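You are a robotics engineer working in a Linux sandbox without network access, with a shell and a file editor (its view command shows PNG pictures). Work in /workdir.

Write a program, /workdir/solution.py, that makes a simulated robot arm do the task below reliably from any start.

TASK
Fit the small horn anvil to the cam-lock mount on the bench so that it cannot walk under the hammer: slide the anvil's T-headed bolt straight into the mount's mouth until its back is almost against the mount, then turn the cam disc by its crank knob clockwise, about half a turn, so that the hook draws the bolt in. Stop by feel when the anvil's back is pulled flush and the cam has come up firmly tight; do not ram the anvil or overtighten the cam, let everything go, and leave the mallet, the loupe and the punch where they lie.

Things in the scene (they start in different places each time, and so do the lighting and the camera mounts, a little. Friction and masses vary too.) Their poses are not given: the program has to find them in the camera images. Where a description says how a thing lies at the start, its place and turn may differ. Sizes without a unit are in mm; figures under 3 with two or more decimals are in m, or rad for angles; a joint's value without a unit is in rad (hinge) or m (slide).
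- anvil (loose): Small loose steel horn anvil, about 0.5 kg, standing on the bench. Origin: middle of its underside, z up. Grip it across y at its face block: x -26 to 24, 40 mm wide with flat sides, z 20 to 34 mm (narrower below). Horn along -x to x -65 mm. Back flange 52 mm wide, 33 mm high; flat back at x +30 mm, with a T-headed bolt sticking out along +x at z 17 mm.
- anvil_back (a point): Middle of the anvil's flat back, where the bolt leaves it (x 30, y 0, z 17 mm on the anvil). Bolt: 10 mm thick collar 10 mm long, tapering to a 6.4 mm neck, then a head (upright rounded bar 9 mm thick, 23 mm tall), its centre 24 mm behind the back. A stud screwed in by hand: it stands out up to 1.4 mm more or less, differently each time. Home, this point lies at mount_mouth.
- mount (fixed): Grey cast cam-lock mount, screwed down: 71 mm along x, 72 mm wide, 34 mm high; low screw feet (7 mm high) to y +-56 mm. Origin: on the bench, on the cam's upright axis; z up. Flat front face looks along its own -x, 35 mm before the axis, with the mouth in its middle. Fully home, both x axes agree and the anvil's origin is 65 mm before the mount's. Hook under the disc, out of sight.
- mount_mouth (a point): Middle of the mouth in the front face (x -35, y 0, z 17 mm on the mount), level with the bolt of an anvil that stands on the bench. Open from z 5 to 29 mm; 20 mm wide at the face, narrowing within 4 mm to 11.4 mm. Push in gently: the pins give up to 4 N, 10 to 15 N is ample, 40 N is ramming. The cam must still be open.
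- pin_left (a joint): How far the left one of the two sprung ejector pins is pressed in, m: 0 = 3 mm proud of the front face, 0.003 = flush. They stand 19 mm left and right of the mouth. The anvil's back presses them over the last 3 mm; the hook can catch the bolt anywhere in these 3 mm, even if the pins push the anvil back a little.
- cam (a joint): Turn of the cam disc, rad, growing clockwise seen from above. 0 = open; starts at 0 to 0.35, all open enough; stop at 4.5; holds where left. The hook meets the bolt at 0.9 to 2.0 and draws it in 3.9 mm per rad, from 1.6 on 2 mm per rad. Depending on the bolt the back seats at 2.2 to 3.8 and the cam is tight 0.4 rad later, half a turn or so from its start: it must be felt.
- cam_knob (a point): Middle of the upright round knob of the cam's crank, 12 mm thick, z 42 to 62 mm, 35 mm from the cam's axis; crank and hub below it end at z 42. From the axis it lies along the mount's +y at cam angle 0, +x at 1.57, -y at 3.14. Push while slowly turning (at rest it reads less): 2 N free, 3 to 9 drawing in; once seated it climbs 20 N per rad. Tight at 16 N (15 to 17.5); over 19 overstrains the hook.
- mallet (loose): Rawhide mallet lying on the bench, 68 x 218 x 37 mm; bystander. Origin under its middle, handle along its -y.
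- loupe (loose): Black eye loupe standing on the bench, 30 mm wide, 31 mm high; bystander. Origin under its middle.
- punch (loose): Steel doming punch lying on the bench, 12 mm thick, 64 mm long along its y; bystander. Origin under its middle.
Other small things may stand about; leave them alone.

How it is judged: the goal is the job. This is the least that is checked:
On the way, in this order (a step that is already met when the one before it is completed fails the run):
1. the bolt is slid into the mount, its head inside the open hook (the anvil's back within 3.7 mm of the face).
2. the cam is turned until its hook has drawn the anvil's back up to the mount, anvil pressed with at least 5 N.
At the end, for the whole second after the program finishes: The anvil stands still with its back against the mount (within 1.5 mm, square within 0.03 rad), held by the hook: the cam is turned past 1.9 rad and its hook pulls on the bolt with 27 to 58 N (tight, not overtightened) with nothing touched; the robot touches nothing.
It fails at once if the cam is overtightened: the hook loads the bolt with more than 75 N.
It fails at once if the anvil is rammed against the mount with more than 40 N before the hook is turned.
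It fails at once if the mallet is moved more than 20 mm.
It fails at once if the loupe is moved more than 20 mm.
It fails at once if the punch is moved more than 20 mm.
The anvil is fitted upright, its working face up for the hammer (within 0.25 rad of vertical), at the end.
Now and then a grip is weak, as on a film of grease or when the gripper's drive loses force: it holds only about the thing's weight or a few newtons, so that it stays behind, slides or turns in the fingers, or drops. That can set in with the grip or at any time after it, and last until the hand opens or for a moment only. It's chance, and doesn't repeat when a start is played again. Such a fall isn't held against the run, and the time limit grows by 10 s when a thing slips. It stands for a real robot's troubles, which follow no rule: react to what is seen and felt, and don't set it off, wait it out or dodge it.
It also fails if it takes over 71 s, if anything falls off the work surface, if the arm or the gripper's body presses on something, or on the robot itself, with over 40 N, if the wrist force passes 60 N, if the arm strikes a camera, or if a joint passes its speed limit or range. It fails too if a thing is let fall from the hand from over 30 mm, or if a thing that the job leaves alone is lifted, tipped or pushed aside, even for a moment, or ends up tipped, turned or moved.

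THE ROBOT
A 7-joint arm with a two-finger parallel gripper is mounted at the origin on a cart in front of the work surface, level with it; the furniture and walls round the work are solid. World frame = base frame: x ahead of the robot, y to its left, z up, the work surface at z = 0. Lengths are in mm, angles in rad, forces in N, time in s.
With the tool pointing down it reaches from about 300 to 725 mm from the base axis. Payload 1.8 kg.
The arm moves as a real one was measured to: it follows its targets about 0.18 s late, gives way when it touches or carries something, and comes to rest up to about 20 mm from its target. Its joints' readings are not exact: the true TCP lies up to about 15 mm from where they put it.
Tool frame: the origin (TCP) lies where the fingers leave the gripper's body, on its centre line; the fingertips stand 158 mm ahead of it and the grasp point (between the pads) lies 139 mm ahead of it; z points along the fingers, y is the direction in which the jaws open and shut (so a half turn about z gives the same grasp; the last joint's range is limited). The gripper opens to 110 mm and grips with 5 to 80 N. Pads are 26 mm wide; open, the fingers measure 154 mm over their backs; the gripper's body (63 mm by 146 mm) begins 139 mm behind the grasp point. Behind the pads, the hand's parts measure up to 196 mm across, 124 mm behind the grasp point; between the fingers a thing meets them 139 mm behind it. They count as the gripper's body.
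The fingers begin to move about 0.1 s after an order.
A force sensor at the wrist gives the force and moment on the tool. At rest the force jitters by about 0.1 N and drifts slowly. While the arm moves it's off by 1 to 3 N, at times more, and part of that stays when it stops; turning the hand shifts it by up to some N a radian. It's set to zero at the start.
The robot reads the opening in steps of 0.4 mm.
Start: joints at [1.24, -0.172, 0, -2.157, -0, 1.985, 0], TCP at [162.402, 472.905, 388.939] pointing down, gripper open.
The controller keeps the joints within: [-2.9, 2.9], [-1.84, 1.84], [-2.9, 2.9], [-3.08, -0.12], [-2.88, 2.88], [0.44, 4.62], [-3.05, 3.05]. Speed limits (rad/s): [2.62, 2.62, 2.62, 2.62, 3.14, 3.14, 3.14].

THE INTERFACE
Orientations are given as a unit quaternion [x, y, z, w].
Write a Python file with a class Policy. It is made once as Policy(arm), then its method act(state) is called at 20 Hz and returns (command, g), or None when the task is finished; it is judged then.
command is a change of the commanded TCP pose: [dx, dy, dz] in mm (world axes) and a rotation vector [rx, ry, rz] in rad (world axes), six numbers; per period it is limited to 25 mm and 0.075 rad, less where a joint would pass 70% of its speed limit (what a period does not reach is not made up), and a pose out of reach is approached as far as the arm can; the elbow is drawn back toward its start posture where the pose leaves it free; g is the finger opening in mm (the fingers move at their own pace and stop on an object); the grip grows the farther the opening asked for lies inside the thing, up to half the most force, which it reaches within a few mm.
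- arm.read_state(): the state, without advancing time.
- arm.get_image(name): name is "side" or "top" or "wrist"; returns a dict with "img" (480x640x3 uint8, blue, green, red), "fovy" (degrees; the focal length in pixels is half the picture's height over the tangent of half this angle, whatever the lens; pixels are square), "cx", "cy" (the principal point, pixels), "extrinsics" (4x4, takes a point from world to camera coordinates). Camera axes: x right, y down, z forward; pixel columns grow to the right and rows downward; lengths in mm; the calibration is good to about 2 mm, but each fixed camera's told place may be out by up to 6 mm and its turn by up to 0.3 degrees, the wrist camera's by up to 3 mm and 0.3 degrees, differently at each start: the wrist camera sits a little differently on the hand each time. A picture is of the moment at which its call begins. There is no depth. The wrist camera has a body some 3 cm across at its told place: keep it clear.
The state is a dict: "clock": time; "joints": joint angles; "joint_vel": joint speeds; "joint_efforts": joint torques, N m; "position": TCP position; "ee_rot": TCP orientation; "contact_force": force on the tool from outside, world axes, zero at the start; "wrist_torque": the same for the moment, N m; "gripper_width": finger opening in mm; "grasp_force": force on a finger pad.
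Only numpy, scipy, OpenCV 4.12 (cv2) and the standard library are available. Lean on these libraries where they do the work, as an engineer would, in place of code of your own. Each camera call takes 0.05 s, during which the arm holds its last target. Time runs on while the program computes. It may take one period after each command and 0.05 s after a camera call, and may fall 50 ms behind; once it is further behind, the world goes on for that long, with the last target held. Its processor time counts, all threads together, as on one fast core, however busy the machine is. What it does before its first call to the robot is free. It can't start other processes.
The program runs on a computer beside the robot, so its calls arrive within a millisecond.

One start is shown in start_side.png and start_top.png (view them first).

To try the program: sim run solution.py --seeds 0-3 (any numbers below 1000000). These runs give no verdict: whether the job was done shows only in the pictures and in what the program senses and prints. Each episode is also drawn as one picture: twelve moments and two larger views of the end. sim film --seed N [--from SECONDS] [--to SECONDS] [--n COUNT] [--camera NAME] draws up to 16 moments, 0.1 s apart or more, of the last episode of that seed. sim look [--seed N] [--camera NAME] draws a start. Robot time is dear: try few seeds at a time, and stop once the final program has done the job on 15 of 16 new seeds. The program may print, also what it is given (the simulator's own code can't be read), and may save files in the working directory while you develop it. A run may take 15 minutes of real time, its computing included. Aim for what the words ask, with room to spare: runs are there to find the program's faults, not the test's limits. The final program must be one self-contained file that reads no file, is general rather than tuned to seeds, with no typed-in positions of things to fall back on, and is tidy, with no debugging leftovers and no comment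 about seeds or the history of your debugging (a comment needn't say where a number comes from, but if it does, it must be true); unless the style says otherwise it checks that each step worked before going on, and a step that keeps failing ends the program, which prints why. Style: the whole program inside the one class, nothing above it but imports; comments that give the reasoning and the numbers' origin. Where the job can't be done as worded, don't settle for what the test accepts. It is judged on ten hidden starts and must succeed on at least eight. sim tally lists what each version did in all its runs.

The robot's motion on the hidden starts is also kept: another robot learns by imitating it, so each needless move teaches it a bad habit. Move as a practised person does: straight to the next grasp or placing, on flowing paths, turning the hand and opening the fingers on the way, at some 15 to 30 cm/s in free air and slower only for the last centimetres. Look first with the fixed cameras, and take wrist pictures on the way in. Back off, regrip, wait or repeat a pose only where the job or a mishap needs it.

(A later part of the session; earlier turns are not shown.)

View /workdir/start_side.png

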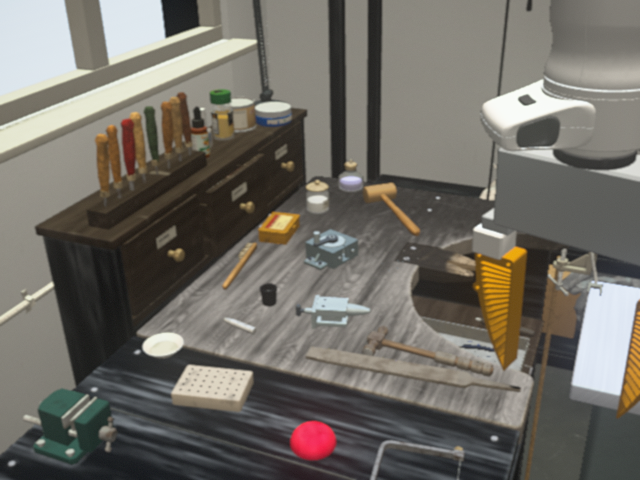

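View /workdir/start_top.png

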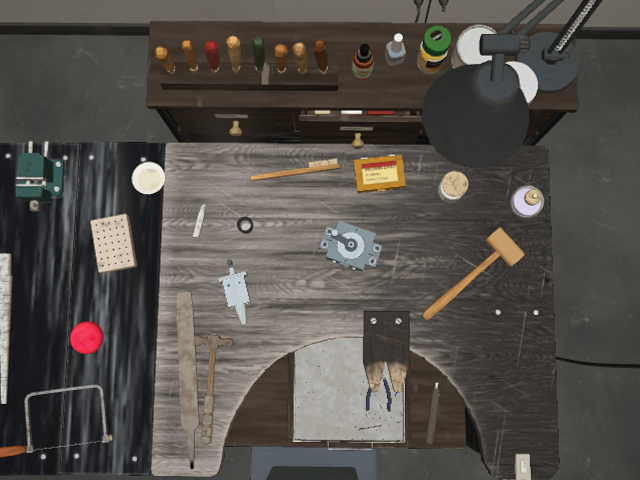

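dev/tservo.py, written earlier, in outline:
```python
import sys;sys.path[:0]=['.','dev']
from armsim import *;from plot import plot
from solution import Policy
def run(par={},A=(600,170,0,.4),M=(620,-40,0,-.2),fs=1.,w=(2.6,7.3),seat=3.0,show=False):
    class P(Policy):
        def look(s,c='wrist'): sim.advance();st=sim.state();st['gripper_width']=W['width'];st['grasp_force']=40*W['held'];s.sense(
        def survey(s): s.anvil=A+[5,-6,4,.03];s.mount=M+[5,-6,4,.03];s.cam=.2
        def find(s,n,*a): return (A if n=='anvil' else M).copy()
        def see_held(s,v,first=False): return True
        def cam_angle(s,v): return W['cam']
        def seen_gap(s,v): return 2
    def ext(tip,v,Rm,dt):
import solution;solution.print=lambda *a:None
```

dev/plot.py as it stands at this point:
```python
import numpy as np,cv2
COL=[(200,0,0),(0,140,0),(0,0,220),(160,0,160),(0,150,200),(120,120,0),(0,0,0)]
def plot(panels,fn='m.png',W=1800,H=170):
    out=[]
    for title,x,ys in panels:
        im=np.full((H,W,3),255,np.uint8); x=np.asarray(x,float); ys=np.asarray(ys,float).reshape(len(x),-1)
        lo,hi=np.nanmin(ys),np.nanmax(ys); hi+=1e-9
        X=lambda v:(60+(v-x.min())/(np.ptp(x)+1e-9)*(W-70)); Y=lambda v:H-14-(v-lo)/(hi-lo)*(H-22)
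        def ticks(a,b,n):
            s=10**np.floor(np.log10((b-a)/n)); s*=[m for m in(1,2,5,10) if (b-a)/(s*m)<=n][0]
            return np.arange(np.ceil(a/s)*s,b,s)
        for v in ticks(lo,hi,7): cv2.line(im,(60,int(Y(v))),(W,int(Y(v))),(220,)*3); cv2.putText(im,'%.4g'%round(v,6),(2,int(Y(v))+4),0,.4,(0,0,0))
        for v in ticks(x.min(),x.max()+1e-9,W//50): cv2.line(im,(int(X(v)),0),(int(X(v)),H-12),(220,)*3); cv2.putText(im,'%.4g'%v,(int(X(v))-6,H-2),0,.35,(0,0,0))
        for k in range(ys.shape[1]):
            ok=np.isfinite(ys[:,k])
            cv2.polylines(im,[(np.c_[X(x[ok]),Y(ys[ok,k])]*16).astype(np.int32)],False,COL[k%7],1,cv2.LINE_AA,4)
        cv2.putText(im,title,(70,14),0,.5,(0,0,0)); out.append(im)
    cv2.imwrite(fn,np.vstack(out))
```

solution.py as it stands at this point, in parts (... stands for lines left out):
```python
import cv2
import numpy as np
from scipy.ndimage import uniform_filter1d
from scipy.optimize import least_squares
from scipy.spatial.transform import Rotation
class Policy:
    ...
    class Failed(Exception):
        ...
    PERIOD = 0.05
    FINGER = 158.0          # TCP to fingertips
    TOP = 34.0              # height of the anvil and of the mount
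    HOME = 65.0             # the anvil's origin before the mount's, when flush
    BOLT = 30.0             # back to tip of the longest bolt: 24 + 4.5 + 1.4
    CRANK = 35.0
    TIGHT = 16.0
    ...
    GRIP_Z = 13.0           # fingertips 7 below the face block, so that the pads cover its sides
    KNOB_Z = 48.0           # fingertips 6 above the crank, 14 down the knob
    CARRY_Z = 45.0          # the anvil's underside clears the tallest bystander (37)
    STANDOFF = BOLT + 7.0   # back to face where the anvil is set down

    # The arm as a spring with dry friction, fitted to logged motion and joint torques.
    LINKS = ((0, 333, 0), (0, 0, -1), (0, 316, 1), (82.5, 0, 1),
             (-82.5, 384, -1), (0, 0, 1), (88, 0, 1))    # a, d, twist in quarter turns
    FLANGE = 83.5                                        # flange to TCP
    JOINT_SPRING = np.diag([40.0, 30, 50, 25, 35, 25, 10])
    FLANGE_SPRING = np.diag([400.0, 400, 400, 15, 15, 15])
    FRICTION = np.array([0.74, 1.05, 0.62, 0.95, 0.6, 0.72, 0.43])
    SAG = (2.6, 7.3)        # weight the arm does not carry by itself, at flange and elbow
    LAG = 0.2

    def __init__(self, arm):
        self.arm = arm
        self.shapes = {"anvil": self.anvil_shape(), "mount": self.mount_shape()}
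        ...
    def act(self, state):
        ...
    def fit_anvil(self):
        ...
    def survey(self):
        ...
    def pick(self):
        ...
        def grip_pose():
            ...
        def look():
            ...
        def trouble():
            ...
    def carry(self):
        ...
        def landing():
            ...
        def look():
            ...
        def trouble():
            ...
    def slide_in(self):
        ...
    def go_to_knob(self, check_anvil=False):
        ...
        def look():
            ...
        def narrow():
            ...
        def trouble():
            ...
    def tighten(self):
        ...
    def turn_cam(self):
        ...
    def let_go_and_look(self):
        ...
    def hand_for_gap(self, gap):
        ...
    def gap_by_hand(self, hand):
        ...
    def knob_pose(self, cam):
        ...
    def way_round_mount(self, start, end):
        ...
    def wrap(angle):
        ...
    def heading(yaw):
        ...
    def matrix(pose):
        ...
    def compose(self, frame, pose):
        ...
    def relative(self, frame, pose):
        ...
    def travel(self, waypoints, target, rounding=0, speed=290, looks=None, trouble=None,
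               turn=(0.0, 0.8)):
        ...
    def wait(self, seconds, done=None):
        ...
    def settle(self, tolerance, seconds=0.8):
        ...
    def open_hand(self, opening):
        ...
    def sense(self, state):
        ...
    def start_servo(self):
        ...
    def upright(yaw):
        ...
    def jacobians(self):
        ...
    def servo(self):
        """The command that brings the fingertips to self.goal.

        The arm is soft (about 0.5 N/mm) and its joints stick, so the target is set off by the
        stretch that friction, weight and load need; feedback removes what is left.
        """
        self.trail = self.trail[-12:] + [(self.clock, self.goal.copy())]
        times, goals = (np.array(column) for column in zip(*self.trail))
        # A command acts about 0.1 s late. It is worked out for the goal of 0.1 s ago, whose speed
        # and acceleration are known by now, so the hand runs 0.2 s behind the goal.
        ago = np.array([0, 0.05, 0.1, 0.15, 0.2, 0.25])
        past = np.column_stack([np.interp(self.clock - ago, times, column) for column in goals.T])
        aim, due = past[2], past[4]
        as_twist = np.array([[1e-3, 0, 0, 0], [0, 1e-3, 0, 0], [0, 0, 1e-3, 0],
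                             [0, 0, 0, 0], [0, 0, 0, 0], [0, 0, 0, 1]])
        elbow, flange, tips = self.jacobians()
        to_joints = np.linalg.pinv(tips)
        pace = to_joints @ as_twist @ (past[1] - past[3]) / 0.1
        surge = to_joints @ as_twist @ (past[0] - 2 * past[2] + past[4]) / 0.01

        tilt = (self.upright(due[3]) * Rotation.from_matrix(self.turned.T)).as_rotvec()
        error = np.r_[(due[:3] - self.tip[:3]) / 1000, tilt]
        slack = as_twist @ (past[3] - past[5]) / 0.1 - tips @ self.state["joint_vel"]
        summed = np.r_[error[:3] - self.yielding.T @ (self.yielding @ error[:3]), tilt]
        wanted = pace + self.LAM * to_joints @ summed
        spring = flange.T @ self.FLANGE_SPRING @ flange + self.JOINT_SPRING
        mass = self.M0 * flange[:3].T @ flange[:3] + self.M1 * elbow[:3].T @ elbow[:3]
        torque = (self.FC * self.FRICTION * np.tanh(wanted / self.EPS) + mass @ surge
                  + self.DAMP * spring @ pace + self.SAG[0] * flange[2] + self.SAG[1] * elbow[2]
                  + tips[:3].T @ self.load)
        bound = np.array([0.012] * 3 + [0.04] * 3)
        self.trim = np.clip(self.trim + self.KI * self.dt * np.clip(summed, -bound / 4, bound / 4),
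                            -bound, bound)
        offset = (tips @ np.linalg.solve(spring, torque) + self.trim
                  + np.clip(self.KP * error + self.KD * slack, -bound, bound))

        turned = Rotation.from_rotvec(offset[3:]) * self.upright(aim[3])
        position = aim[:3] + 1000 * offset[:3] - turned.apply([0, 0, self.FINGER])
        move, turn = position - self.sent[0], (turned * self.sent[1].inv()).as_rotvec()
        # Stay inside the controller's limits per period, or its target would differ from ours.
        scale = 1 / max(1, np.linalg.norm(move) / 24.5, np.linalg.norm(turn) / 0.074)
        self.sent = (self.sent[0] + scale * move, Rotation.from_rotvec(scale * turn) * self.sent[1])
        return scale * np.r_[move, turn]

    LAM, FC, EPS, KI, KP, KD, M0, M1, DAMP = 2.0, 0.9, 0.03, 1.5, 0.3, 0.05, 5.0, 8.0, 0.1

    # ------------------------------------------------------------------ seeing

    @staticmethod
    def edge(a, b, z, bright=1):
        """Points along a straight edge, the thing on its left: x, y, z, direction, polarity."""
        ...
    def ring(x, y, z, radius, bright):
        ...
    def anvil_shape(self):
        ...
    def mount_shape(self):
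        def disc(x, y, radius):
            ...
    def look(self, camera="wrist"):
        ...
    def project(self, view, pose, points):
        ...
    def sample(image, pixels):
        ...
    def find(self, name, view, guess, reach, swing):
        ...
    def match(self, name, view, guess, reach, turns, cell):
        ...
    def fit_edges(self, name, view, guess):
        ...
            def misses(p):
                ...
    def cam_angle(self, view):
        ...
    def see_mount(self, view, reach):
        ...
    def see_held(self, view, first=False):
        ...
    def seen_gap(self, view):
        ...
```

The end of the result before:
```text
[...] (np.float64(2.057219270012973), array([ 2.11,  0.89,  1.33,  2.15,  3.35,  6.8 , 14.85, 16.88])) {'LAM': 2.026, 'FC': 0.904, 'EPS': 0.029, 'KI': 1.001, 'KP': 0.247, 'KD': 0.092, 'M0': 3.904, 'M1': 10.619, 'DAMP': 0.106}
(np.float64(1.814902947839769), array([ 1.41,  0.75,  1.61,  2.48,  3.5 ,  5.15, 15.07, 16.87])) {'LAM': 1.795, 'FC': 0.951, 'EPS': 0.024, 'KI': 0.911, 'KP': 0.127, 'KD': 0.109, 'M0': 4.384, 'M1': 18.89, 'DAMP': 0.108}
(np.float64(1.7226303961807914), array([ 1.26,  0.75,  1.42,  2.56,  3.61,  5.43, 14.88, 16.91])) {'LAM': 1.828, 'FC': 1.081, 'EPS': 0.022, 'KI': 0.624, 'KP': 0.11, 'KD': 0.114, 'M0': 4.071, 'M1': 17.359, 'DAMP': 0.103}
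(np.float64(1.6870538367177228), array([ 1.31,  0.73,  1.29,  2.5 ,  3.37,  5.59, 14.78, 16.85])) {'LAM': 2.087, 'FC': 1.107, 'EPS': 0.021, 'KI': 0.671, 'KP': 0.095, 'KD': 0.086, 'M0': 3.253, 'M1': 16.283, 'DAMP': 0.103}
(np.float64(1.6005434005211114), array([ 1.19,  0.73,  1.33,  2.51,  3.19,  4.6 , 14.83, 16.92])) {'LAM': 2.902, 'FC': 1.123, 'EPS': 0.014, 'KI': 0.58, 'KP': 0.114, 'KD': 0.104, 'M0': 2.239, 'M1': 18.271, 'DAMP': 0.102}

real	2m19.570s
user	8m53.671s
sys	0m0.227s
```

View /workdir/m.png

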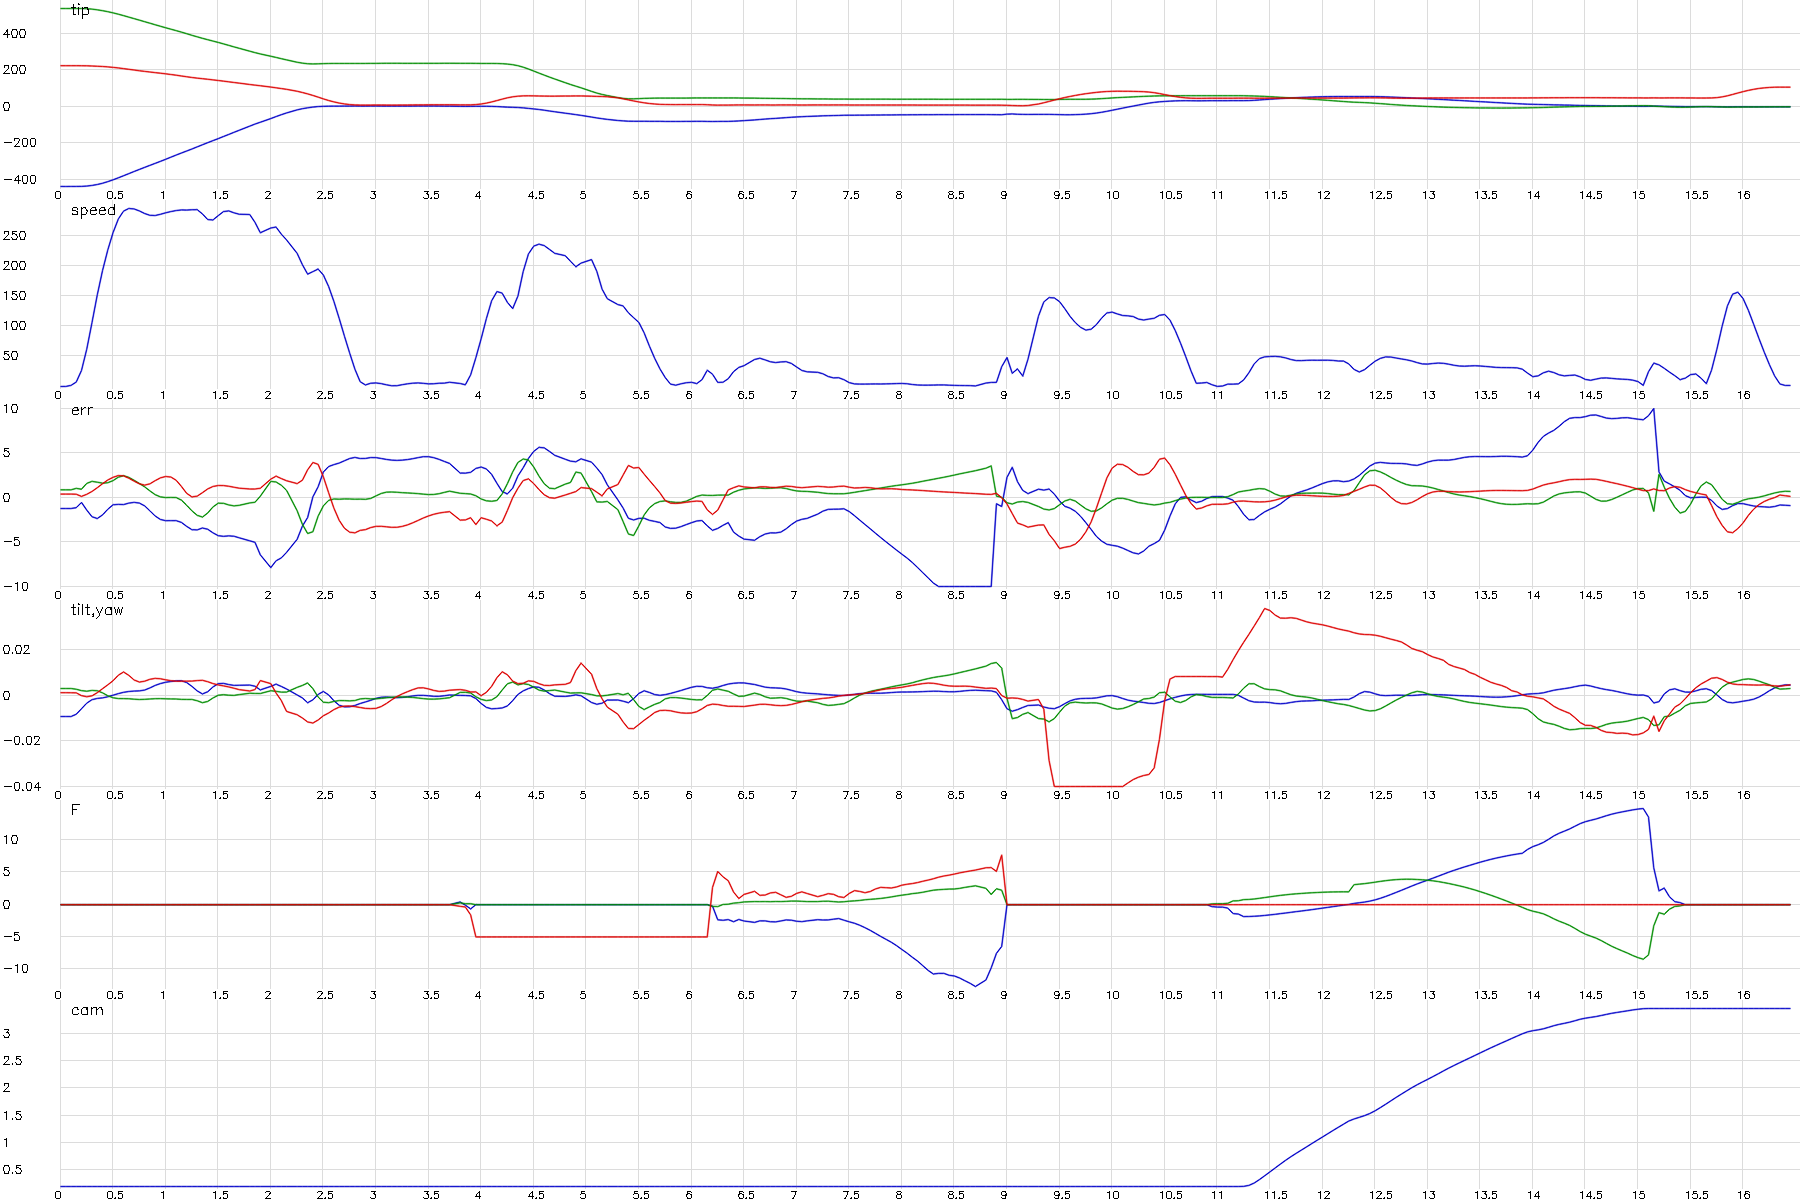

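```bash
cd /workdir; python3 - <<'E'
s=open('solution.py').read()
s=s.replace("""    FRICTION = np""","""    JOINT_DAMPER = np.diag([4.0, 6, 5, 5, 3, 2, 1])
    FLANGE_DAMPER = np.diag([37.0, 37, 37, 2, 2, 2])
    FRICTION = np""")
s=s.replace("+ self.DAMP * spring @ pace","+ damper @ pace")
s=s.replace("""        mass = self.M0""","""        damper = flange.T @ self.FLANGE_DAMPER @ flange + self.JOINT_DAMPER
        mass = self.M0""")
s=s.replace("""        self.trim = np.clip(self.trim + self.KI * self.dt * np.clip(summed, -bound / 4, bound / 4),
                            -bound, bound)
""","""        gain = self.KI * self.dt / (1 + (np.linalg.norm(pace) / 0.3) ** 2)
        self.trim = np.clip(self.trim + gain * np.clip(summed, -bound / 4, bound / 4), -bound, bound)
""")
s=s.replace("M1, DAMP = 2.0, 0.9, 0.03, 1.5, 0.3, 0.05, 5.0, 8.0, 0.1","M1 = 2.5, 0.95, 0.02, 1.2, 0.15, 0.1, 3.5, 12.0")
open('solution.py','w').write(s)
E
export OMP_NUM_THREADS=1 OPENBLAS_NUM_THREADS=1; python3 -c "
import sys;sys.path[:0]=['dev','.']
import tservo
for k in tservo.SC: print(tservo.run(**k))"
sed -i "s/ M1 DAMP'/ M1'/" dev/tservo.py
cat > dev/wrap.py <<'E'

import pickle, time
Base=Policy
class Policy(Base):
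    def __init__(s,arm):
        s.L=[];s.I=[];s.E=[]
        outer=s
        class A:
            def read_state(a): return arm.read_state()
            def get_image(a,n):
                st=arm.read_state();im=arm.get_image(n);outer.I.append((n,st,im));return im
        super().__init__(A())
        np.set_printoptions(precision=2,suppress=True,linewidth=200)
    def fit_edges(s,name,view,guess):
        r=super().fit_edges(name,view,guess);s.E.append((s.clock,len(s.I)-1,name,np.array(guess),r[0],r[1]));return r
    def act(s,st):
        r=super().act(st)
        g=s.job;names=[]
        while g is not None and hasattr(g,'gi_code'): names.append(g.gi_code.co_name);g=g.gi_yieldfrom
        s.L.append(dict(s.state,goal=s.goal.copy(),tip=s.tip.copy(),force=s.force.copy(),load=s.load.copy(),trim=s.trim.copy(),g=s.opening,phase='/'.join(names[1:]),cam=getattr(s,'cam',0),mount=getattr(s,'mount',None),held=np.array(getattr(s,'held',np.zeros(4))),cp=s.sent[0],cr=s.sent[1].as_quat()))
        if r is not None and 'INJECT' in globals(): r=INJECT(s,r)
        if r is None:
            for n in('wrist','side'): s.arm.get_image(n)
            fn='data/r_%d.pkl'%(time.time()*1000);pickle.dump((s.L,s.I,s.E),open(fn,'wb'));print('LOG',fn,'t=%.1f'%s.clock)
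        return r
E
cat > dev/go.sh <<'E'
#!/bin/bash
cd /workdir; cat solution.py dev/wrap.py $2 > dev/logged.py; sim run dev/logged.py --seeds $1 | tee data/last.txt
python3 - <<'P'
import re,os
t=open('data/last.txt').read()
for blk in re.split(r'(?m)^(?=seed \d+:)',t):
    a=re.match(r'seed (\d+):',blk);b=re.search(r'LOG (\S+)',blk)
    if a and b: os.replace(b.group(1),'data/s%s.pkl'%a.group(1))
P
E
chmod +x dev/go.sh
cat > dev/show.py <<'E'
import sys,pickle;sys.path[:0]=['.','dev']
import numpy as np,cv2
from plot import plot
from solution import Policy
from scipy.spatial.transform import Rotation as R
np.set_printoptions(precision=2,suppress=True,linewidth=200)
L,I,E=pickle.load(open('data/s%s.pkl'%sys.argv[1],'rb'));p=Policy(None);p.sense=lambda s:None
G=lambda k:np.array([l[k] for l in L]);t=G('clock');tip=G('tip');goal=G('goal')
ph=''
for l in L:
    if l['phase']!=ph: ph=l['phase'];print('%.2f'%l['clock'],ph,l['tip'],'held',l['held'])
for e in E: print('  %.2f im%d'%e[:2],e[2],e[4][:3],'%.3f'%e[4][3],'share %.2f'%e[5],'moved',(e[4]-e[3])[:3])
due=np.array([np.interp(t-.2,t,goal[:,k]) for k in range(4)]).T;e=tip-due
tilt=np.array([(R.from_quat(l['ee_rot'])*p.upright(l['tip'][3]).inv()).as_rotvec()[:2] for l in L])
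F=G('force');c,s=np.cos(tip[:,3]),np.sin(tip[:,3]);Ft=np.c_[F[:,0]*c+F[:,1]*s,-F[:,0]*s+F[:,1]*c,F[:,2]]
plot([('z',t,np.clip(np.c_[tip[:,2],due[:,2]],0,100)),('speed',t,np.linalg.norm(np.gradient(tip[:,:3],t,axis=0),axis=1)),('err',t,np.clip(e[:,:3],-10,10)),('tilt,yaw',t,np.clip(np.c_[tilt,e[:,3]],-.04,.04)),('F hand axes',t,Ft),('torque',t,G('wrist_torque')),('width,grasp',t,np.c_[np.minimum(G('gripper_width'),70),G('grasp_force')]),('cam',t,G('cam'))],H=180)
class A:
    def read_state(s): return s.st
    def get_image(s,n): return s.im
p.arm=a=A();out=[]
for k,(n,st,im) in enumerate(I):
    a.st,a.im=st,im;v=p.look(n);img=im['img'].copy()
    for e in E:
        if e[1]==k:
            for u in p.project(v,e[4],p.shapes[e[2]]['edges'][:,:3]): cv2.circle(img,tuple(np.round(np.clip(u,-9,999)).astype(int)),0,(0,0,255),-1)
    cv2.putText(img,'%d %.2f'%(k,st['clock']),(130,25),0,.7,(0,255,0),2);out.append(img[:400,120:520])
out+=[out[0]*0]*(-len(out)%5)
cv2.imwrite('m2.png',np.vstack([np.hstack(out[i:i+5]) for i in range(0,len(out),5)]))
E
dev/go.sh 1; python3 dev/show.py 1
```

View /workdir/m.png

View /workdir/m2.png

```text
[ 1.37  0.75  0.96  2.53  2.25  4.21 14.65 16.96]
[ 1.31  0.55  1.18  1.72  2.98  2.66 13.9  17.07]
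[ 1.07  0.82  1.3   1.42  3.69  5.23 15.75 16.92]
seed 1: ran (16.38 s, 0.33 s of it while the program computed)
  peaks (forces smoothed over 0.04 s; joint_speed as a share of its limit): {'wrist_N': 16.33, 'joint_speed': 0.42}
  printed:
    push 16.0202769597825
    LOG data/r_1799218068767.pkl t=15.0
seed 1 drawn, picture: /workdir/pics/film_4_1.png
1 run
0.05 pick/travel [162.18 472.24 226.4    1.24] held [0. 0. 0. 0.]
2.78 pick/settle/wait [528.09 145.52  22.75   0.18] held [0. 0. 0. 0.]
2.88 pick/wait [527.58 145.48  18.02   0.18] held [0. 0. 0. 0.]
3.18 carry/travel [526.44 146.02  16.08   0.18] held [ -0.61   2.47 -12.24  -0.  ]
4.98 carry [514.69 -76.65  22.97   0.16] held [ -0.73   2.74 -12.78  -0.  ]
5.28 slide_in [513.72 -77.49  15.79   0.16] held [ -0.73   2.74 -12.78  -0.  ]
7.28 slide_in/wait [550.31 -69.94  16.26   0.16] held [ -0.9    2.59 -12.61  -0.  ]
7.43 slide_in/open_hand/wait [549.95 -70.01  16.02   0.16] held [ -0.9    2.59 -12.61  -0.  ]
7.63 go_to_knob/travel [549.91 -69.49  15.98   0.16] held [ -0.9    2.59 -12.61  -0.  ]
9.23 go_to_knob/settle/wait [619.15 -22.56  58.77   1.43] held [ -0.9    2.59 -12.61  -0.  ]
9.28 tighten/turn_cam/wait [617.96 -22.45  55.76   1.43] held [ -0.9    2.59 -12.61  -0.  ]
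9.48 tighten/turn_cam [618.1  -22.43  54.68   1.43] held [ -0.9    2.59 -12.61  -0.  ]
13.38 tighten/turn_cam/wait [609.6  -95.81  54.11  -1.9 ] held [ -0.9    2.59 -12.61  -0.  ]
13.78 tighten/turn_cam/open_hand/wait [613.42 -92.66  57.71  -1.9 ] held [ -0.9    2.59 -12.61  -0.  ]
13.98 tighten/travel [612.75 -91.76  56.1   -1.9 ] held [ -0.9    2.59 -12.61  -0.  ]
14.68 tighten/wait [612.25 -92.46 110.65  -1.9 ] held [ -0.9    2.59 -12.61  -0.  ]
14.98  [612.51 -92.12 114.22  -1.9 ] held [ -0.9    2.59 -12.61  -0.  ]
  1.88 im1 anvil [527.81 148.4    6.47] 0.174 share 0.98 moved [-0.84  1.37  6.47]
  2.08 im2 anvil [527.56 147.87   5.8 ] 0.177 share 0.96 moved [-0.24 -0.53 -0.66]
  2.28 im3 anvil [526.79 146.99   3.43] 0.178 share 0.98 moved [-0.77 -0.88 -2.38]
  3.18 im4 anvil [525.36 148.34   3.84] 0.177 share 0.93 moved [-1.32  0.75  0.42]
  4.23 im5 anvil [517.16  38.    44.92] 0.173 share 0.93 moved [-0.28  1.55 -0.26]
  4.23 im5 mount [615.66 -56.91   8.48] 0.155 share 0.75 moved [-0.79  3.19  8.48]
  4.43 im6 anvil [513.29  -4.1   44.75] 0.169 share 0.87 moved [0.14 0.05 0.53]
  4.43 im6 mount [615.24 -57.42   7.79] 0.153 share 0.78 moved [-0.42 -0.51 -0.7 ]
  4.68 im7 anvil [514.69 -59.96  47.04] 0.154 share 0.89 moved [-0.33  0.12 -0.81]
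  4.68 im7 mount [614.26 -57.76   6.37] 0.155 share 0.79 moved [ 0.5  -0.12 -1.42]
  5.68 im8 mount [614.18 -57.06   6.08] 0.157 share 0.77 moved [-0.07  0.7  -0.28]
  5.68 im8 anvil [517.99 -73.82   3.57] 0.154 share 0.90 moved [1.67 0.15 0.34]
  6.18 im9 mount [614.31 -57.4    6.62] 0.157 share 0.82 moved [ 0.12 -0.34  0.53]
  6.18 im9 anvil [538.15 -68.86   4.22] 0.158 share 0.92 moved [ 0.07 -0.09  0.49]
  7.28 im10 mount [614.68 -57.65   6.73] 0.157 share 0.79 moved [ 0.38 -0.25  0.11]
  7.28 im10 anvil [549.28 -67.49   3.7 ] 0.157 share 0.95 moved [-1.89 -0.25 -0.66]
  7.93 im11 mount [614.2  -57.69   6.78] 0.158 share 0.73 moved [-0.48 -0.04  0.05]
  7.93 im11 anvil [548.72 -67.64   3.7 ] 0.163 share 0.97 moved [-3.75 -0.14 -3.08]
```

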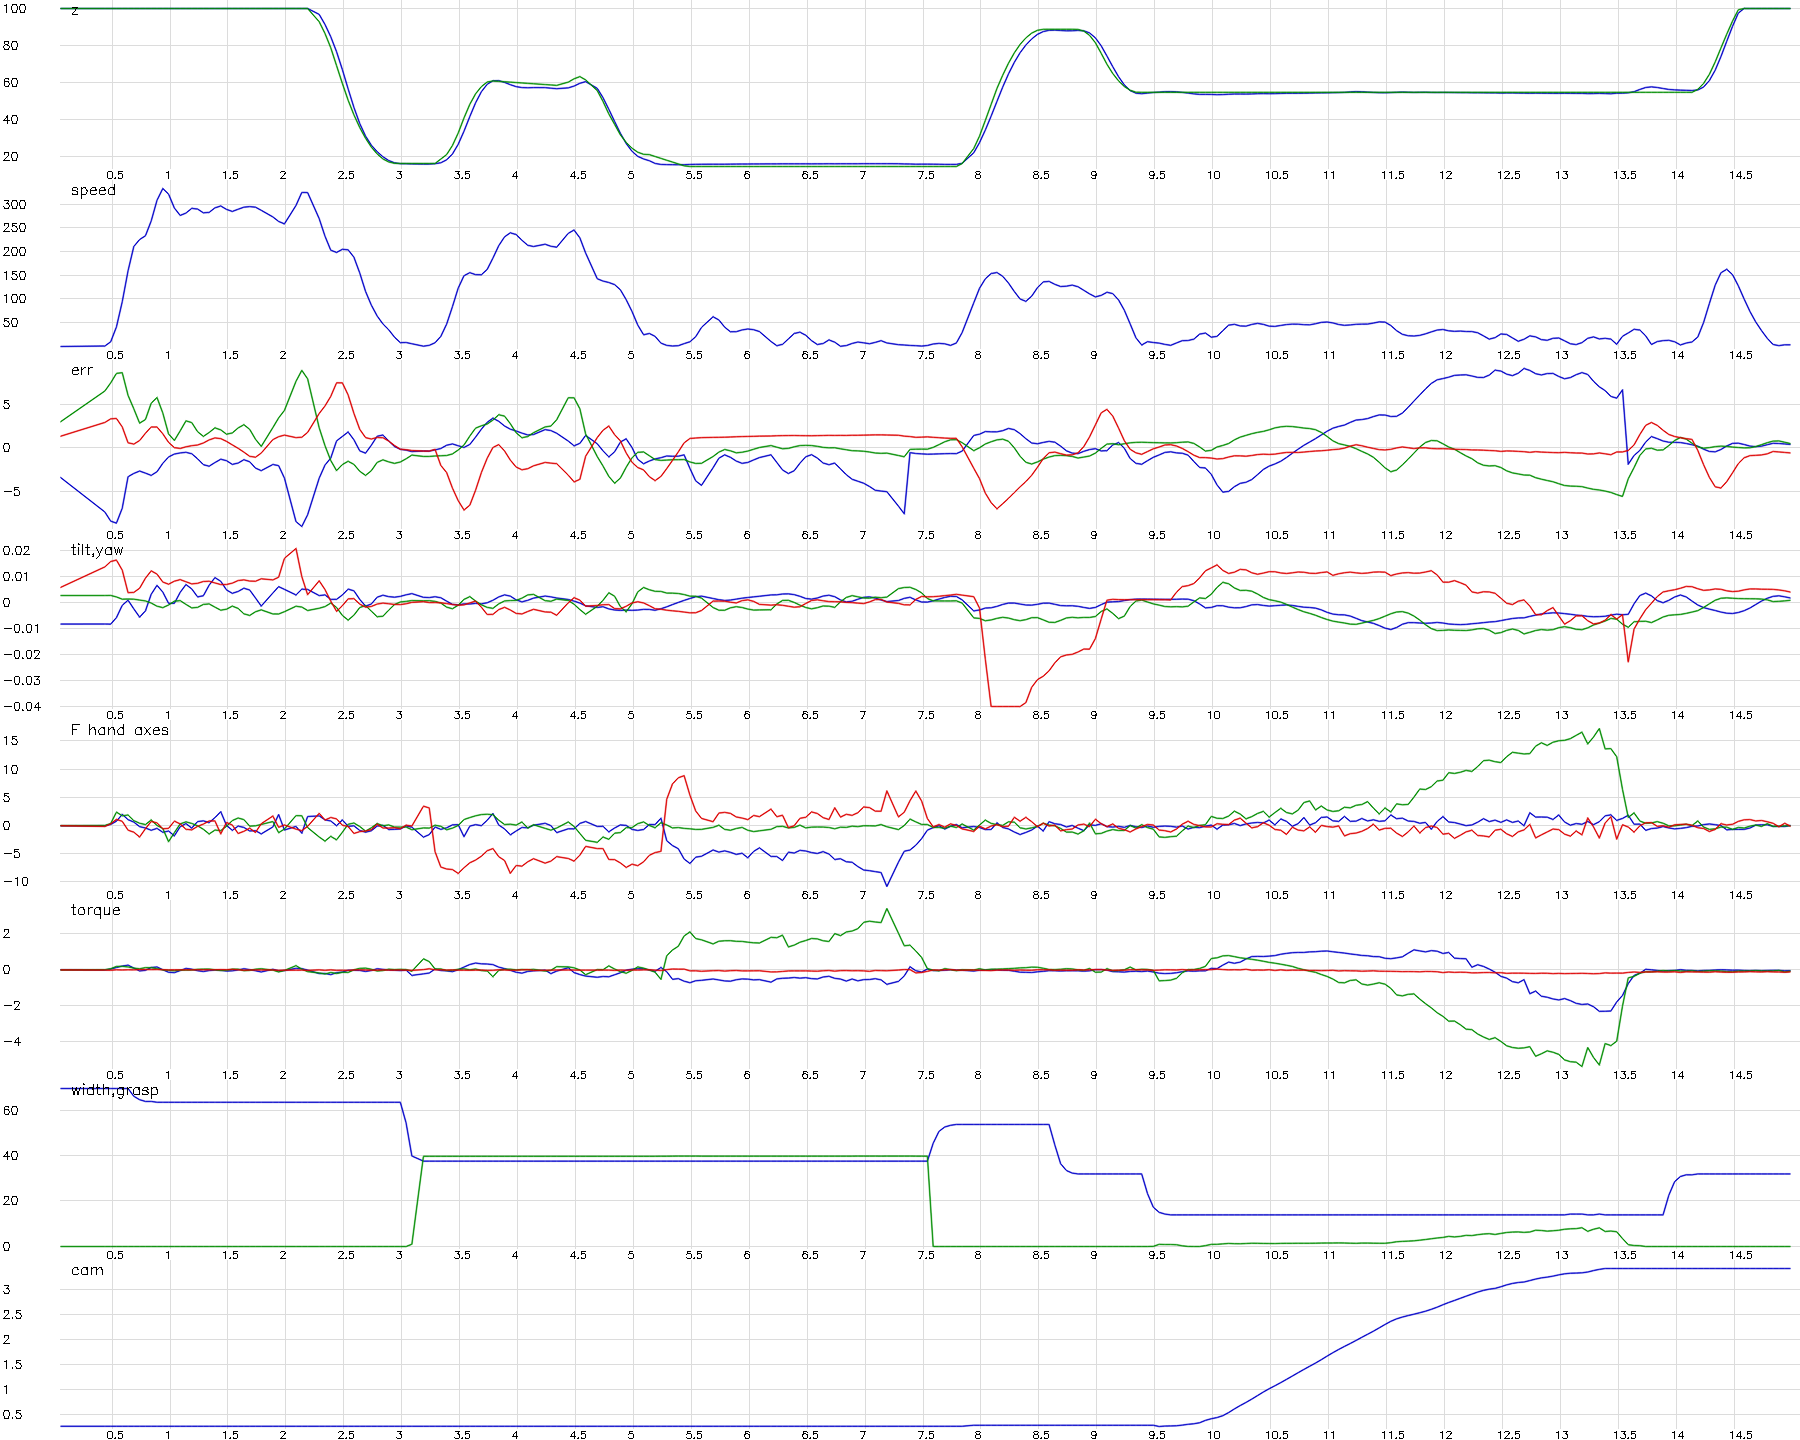

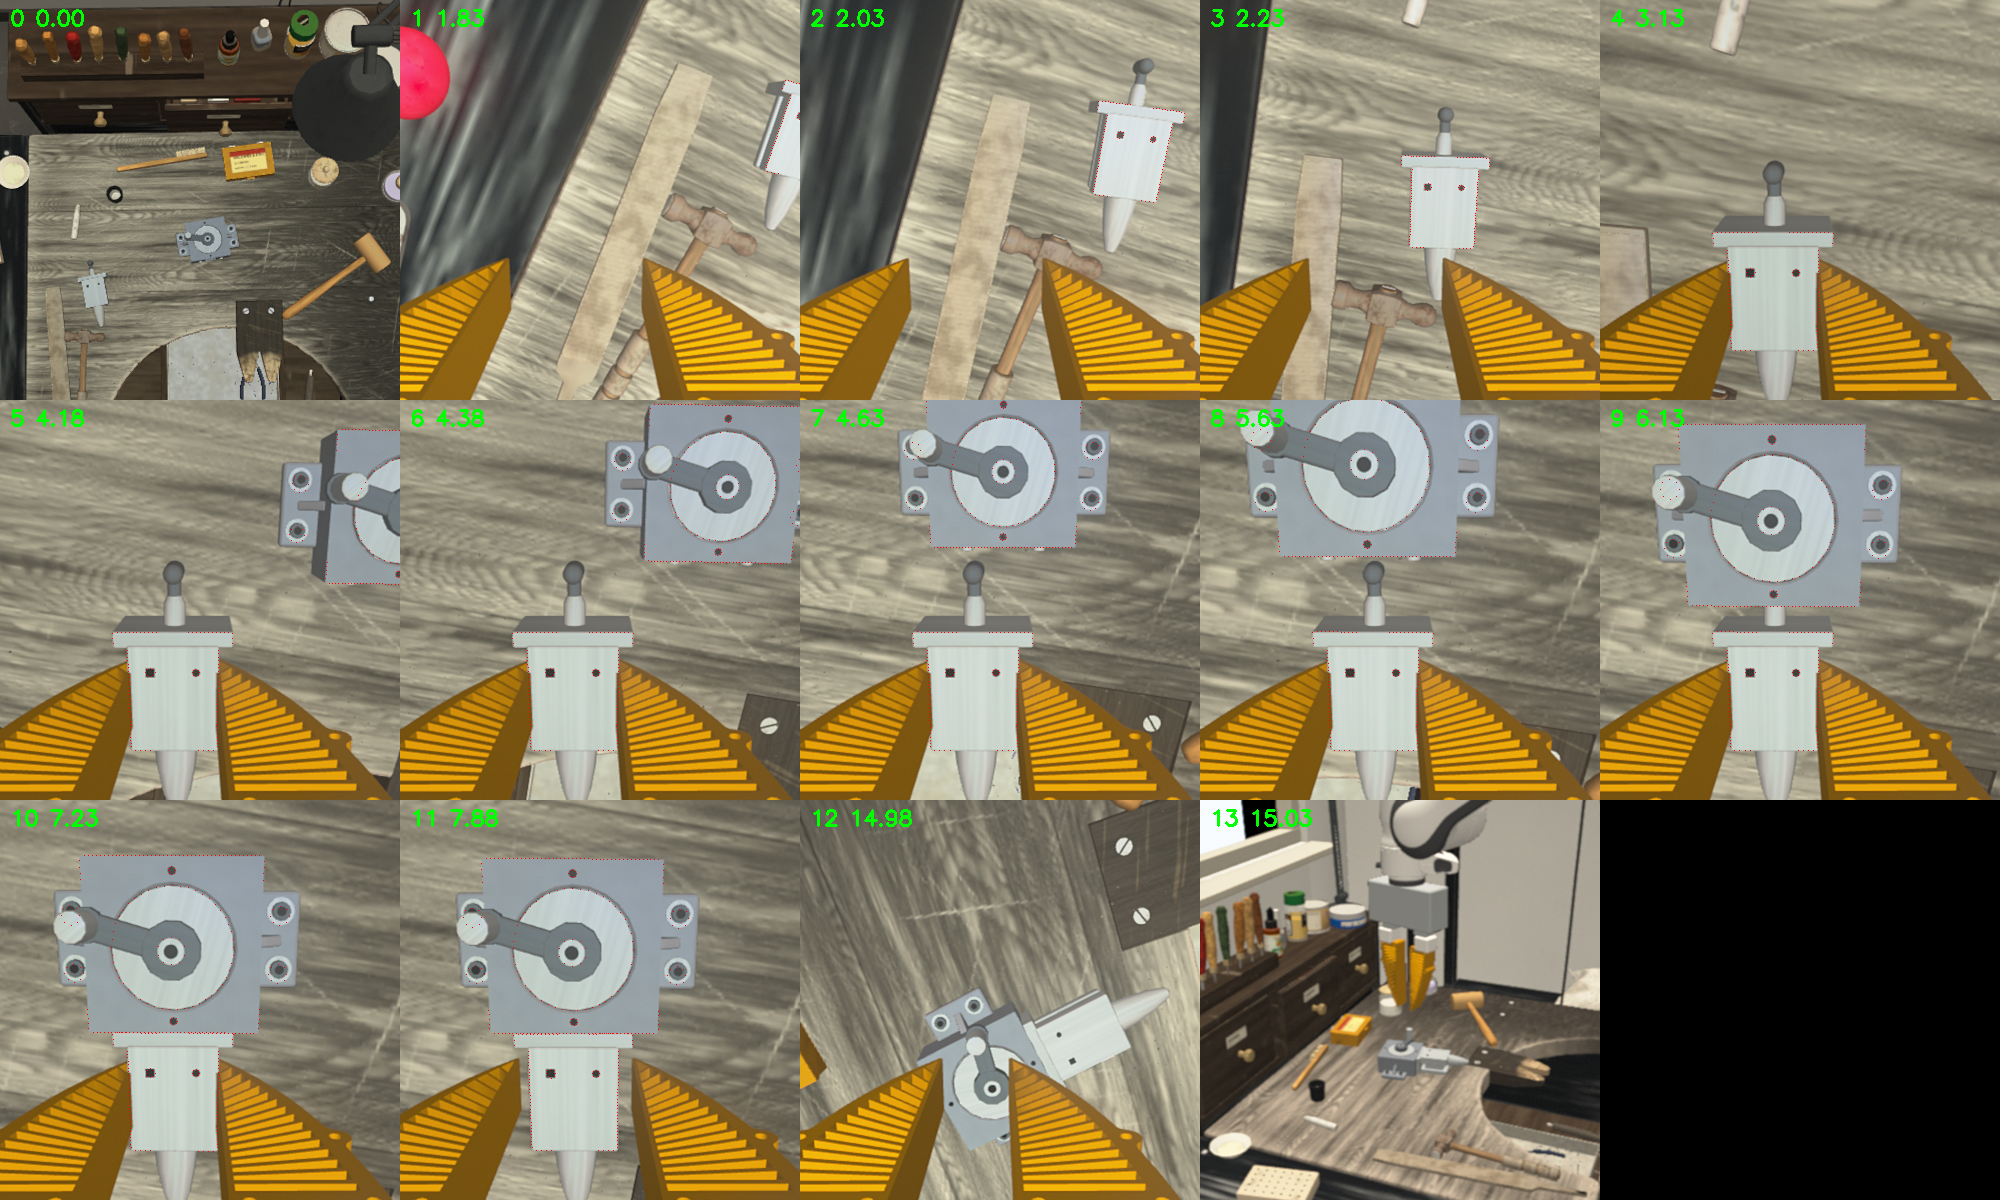

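```bash
cd /workdir; cat > dev/cam.py <<'E'
import sys,pickle;sys.path[:0]=['.','dev']
import numpy as np
from plot import plot
np.set_printoptions(precision=2,suppress=True,linewidth=200)
P=[]
for s in sys.argv[1:]:
    L,I,E=pickle.load(open('data/s%s.pkl'%s,'rb'));L=[l for l in L if 'turn_cam' in l['phase']]
    r=[]
    for l in L:
        a=l['mount'][3]-l['cam'];t=np.array([np.cos(a),np.sin(a),0]);n=np.array([-t[1],t[0],0])
        r.append([l['clock'],l['cam'],-l['force']@t,2*l['grasp_force'],l['wrist_torque']@n/.325,l['force']@n,l['force'][2],l['gripper_width'],np.linalg.norm(l['load'])])
    r=np.array(r)
    if len(sys.argv)==2: print(r)
    P.append((s,r[:,1],r[:,2:6]))
plot(P,W=1400,H=max(170,700//len(P)))
E
python3 dev/cam.py 1
```

View /workdir/m.png

```text
[[ 9.28  0.3   0.06  0.    0.44  0.06 -1.08 32.13  0.  ]
 [ 9.33  0.3  -0.38  0.   -0.02 -0.15 -0.55 32.13  0.  ]
 [ 9.38  0.3   0.2   0.    0.07 -0.29 -0.13 32.13  0.  ]
 [ 9.43  0.3  -0.3   0.    0.06 -0.02  0.26 23.44  0.  ]
 [ 9.48  0.3  -0.6   0.1  -0.12 -0.25  0.14 17.39  0.11]
 [ 9.53  0.28 -1.96  1.83 -1.92 -0.14 -0.74 15.12  0.49]
 [ 9.58  0.28 -2.05  1.73 -1.89 -0.07 -0.85 14.36  0.86]
 [ 9.63  0.29 -1.92  1.73 -1.8  -0.11 -1.08 13.99  1.11]
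 [ 9.68  0.29 -1.83  1.51 -1.49 -0.25 -0.56 13.99  1.25]
 [ 9.73  0.3  -0.89  0.59 -0.52 -0.04  0.29 13.99  1.16]
 [ 9.78  0.32 -0.04  0.    0.03 -0.56  0.82 13.99  0.87]
 [ 9.83  0.33 -0.29  0.    0.04 -0.28  0.26 13.99  0.64]
 [ 9.88  0.35  0.1   0.    0.22 -0.31  0.03 13.99  0.41]
 [ 9.93  0.4   0.2   0.76  0.55 -0.04 -0.19 13.99  0.22]
 [ 9.98  0.43  1.67  1.85  1.95  0.24 -0.19 13.99  0.21]
 [10.03  0.45  1.41  1.9   2.05 -0.44  0.37 13.99  0.53]
 [10.08  0.49  1.28  2.31  2.54  0.3   0.27 13.99  0.72]
 [10.13  0.55  1.7   2.69  2.78  0.4   0.23 13.99  0.92]
 [10.18  0.62  2.54  2.49  2.55  0.72  1.01 13.99  1.24]
 [10.23  0.69  2.07  2.43  2.47  0.27  1.36 13.99  1.41]
 [10.28  0.75  1.21  2.61  2.66  0.47  0.48 13.99  1.35]
 [10.33  0.82  1.58  2.83  2.84  0.66 -0.35 13.99  1.31]
 [10.38  0.89  2.14  2.81  2.79  0.8  -0.15 13.99  1.39]
 [10.43  0.96  2.52  2.7   2.69  0.71  0.55 13.99  1.56]
 [10.48  1.03  1.48  2.61  2.64  1.13  0.1  13.99  1.51]
 [10.53  1.09  2.34  2.6   2.66  0.35 -0.64 13.99  1.58]
 [10.58  1.15  3.02  2.74  2.78  1.43 -0.78 13.99  1.8 ]
 [10.63  1.21  2.32  2.8   2.86  0.95 -1.51 13.99  1.86]
 [10.68  1.28  2.13  2.81  2.92  0.06 -0.23 13.99  1.83]
 [10.73  1.35  2.76  2.84  2.88  0.53 -0.75 13.99  1.92]
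 [10.78  1.41  4.08  2.83  2.85  1.68 -0.88 13.99  2.25]
 [10.83  1.47  4.4   2.84  2.93  0.34 -0.19 13.99  2.64]
 [10.88  1.54  2.8   2.9   2.98  0.68 -1.13 13.99  2.63]
 [10.93  1.6   3.46  3.02  3.08  1.61  0.08 13.99  2.66]
 [10.98  1.67  2.79  3.08  3.17  1.64 -0.12 13.99  2.56]
 [11.03  1.74  2.54  3.07  3.14  0.94 -0.23 13.99  2.41]
 [11.08  1.81  2.67  3.1   3.16  0.82 -0.01 13.99  2.3 ]
 [11.13  1.87  3.29  3.05  3.16  1.7  -1.78 13.99  2.35]
 [11.18  1.93  3.2   2.89  3.04  0.84 -1.39 13.99  2.41]
 [11.23  1.99  3.64  2.81  2.96  0.87 -1.28 13.99  2.54]
 [11.28  2.05  3.78  3.    3.11  1.33 -0.97 13.99  2.68]
 [11.33  2.11  4.29  2.99  3.22  0.9  -0.47 13.99  2.89]
 [11.38  2.17  3.13  2.91  3.11  1.09  0.29 13.99  2.85]
 [11.43  2.24  2.14  2.85  3.04  0.81 -0.75 13.99  2.56]
 [11.48  2.3   3.16  2.86  3.01  0.87 -0.44 13.99  2.48]
 [11.53  2.37  2.49  3.37  3.42  1.9  -0.42 13.99  2.34]
 [11.58  2.42  3.9   4.16  4.3   1.27 -1.28 13.99  2.49]
 [11.63  2.45  3.71  4.5   4.62  1.44 -1.88 13.99  2.64]
 [11.68  2.48  3.75  4.72  4.94  1.06 -1.09 13.99  2.75]
 [11.73  2.51  5.02  5.    5.33  1.22 -0.03 13.99  3.08]
 [11.78  2.54  6.44  5.55  5.86  1.22 -1.26 13.99  3.65]
 [11.83  2.57  6.3   6.16  6.36  1.54 -0.31 13.99  4.12]
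 [11.88  2.61  6.97  6.86  7.11  0.57 -0.02 13.99  4.58]
 [11.93  2.65  7.68  7.51  7.77  2.22 -0.29 13.99  5.06]
 [11.98  2.7   7.66  8.03  8.15  3.13 -1.47 13.99  5.43]
 [12.03  2.74  9.14  8.94  9.02  2.5  -1.35 13.99  5.96]
 [12.08  2.78  9.01  8.45  8.61  2.41 -2.22 13.99  6.39]
 [12.13  2.83  9.27  8.97  9.24  2.2  -1.67 13.99  6.73]
 [12.18  2.87  9.64  9.85 10.    2.02 -1.07 13.99  7.05]
 [12.23  2.91  9.45  9.66  9.64  2.11 -0.78 13.99  7.24]
 [12.28  2.95 10.19 10.42 10.6   2.71 -1.7  13.99  7.5 ]
 [12.33  2.98 11.11 11.02 11.09  3.55 -1.79 13.99  7.89]
 [12.38  3.01 11.25 11.33 11.44  3.18 -1.96 13.99  8.25]
 [12.43  3.02 10.87 10.64 11.05  3.57 -0.77 13.99  8.44]
 [12.48  3.06 10.8  11.55 11.62  3.18 -0.61 13.99  8.53]
 [12.53  3.09 11.75 12.38 12.41  3.76 -1.41 13.99  8.76]
 [12.58  3.12 12.6  12.75 12.72  3.49 -1.88 13.99  9.13]
 [12.63  3.14 12.38 12.85 12.88  3.78 -1.07 13.99  9.4 ]
 [12.68  3.15 12.38 12.49 12.95  3.15 -0.71 13.99  9.59]
 [12.73  3.18 11.87 12.79 12.55  5.39  0.25 13.99  9.61]
 [12.78  3.21 13.37 14.38 14.39  4.9  -2.13 13.99  9.87]
 [12.83  3.23 13.96 14.15 14.02  5.03 -1.6  13.99 10.24]
 [12.88  3.25 13.5  13.59 13.59  4.94 -1.08 13.99 10.47]
 [12.93  3.27 14.12 13.94 13.92  4.72 -0.57 13.99 10.72]
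 [12.98  3.29 14.22 14.39 14.42  5.49 -0.67 13.99 10.94]
 [13.03  3.31 14.6  15.27 15.46  4.27 -1.47 13.99 11.16]
 [13.08  3.32 15.   15.62 15.82  3.86 -1.83 14.36 11.42]
 [13.13  3.33 15.46 15.84 15.95  4.4  -0.92 14.36 11.71]
 [13.18  3.33 16.01 16.58 16.71  4.54 -1.59 14.36 12.04]
 [13.23  3.35 13.87 13.41 13.54  4.45  1.42 13.99 11.89]
 [13.28  3.38 15.26 15.25 15.42  3.95 -0.18 13.99 11.93]
 [13.33  3.4  16.7  16.5  16.91  4.55 -2.16 14.36 12.29]
 [13.38  3.42 12.99 13.34 13.36  4.62  0.49 13.99  0.  ]
 [13.43  3.42 12.96 13.64 13.69  4.91  1.62 13.99  0.  ]
 [13.48  3.42 11.72 13.04 12.78  3.77 -2.36 13.99  0.  ]
 [13.53  3.42  5.99  7.01  6.67  2.81  0.19 13.99  0.  ]
 [13.58  3.42  1.03  1.56  1.63  2.18 -0.21 13.99  0.  ]
 [13.63  3.42  2.17  0.85  1.2   0.79 -1.11 13.99  0.  ]
 [13.68  3.42  0.77  0.67  0.62  0.48  0.02 13.99  0.  ]
 [13.73  3.42  0.62  0.    0.3  -0.68  0.54 13.99  0.  ]
 [13.78  3.42  0.61  0.    0.33 -0.36  0.57 13.99  0.  ]
 [13.83  3.42  0.81  0.    0.24 -0.23 -0.09 13.99  0.  ]
 [13.88  3.42  0.47  0.    0.13 -0.03  0.02 13.99  0.  ]
 [13.93  3.42  0.08  0.    0.2  -0.36 -0.23 22.68  0.  ]]
```

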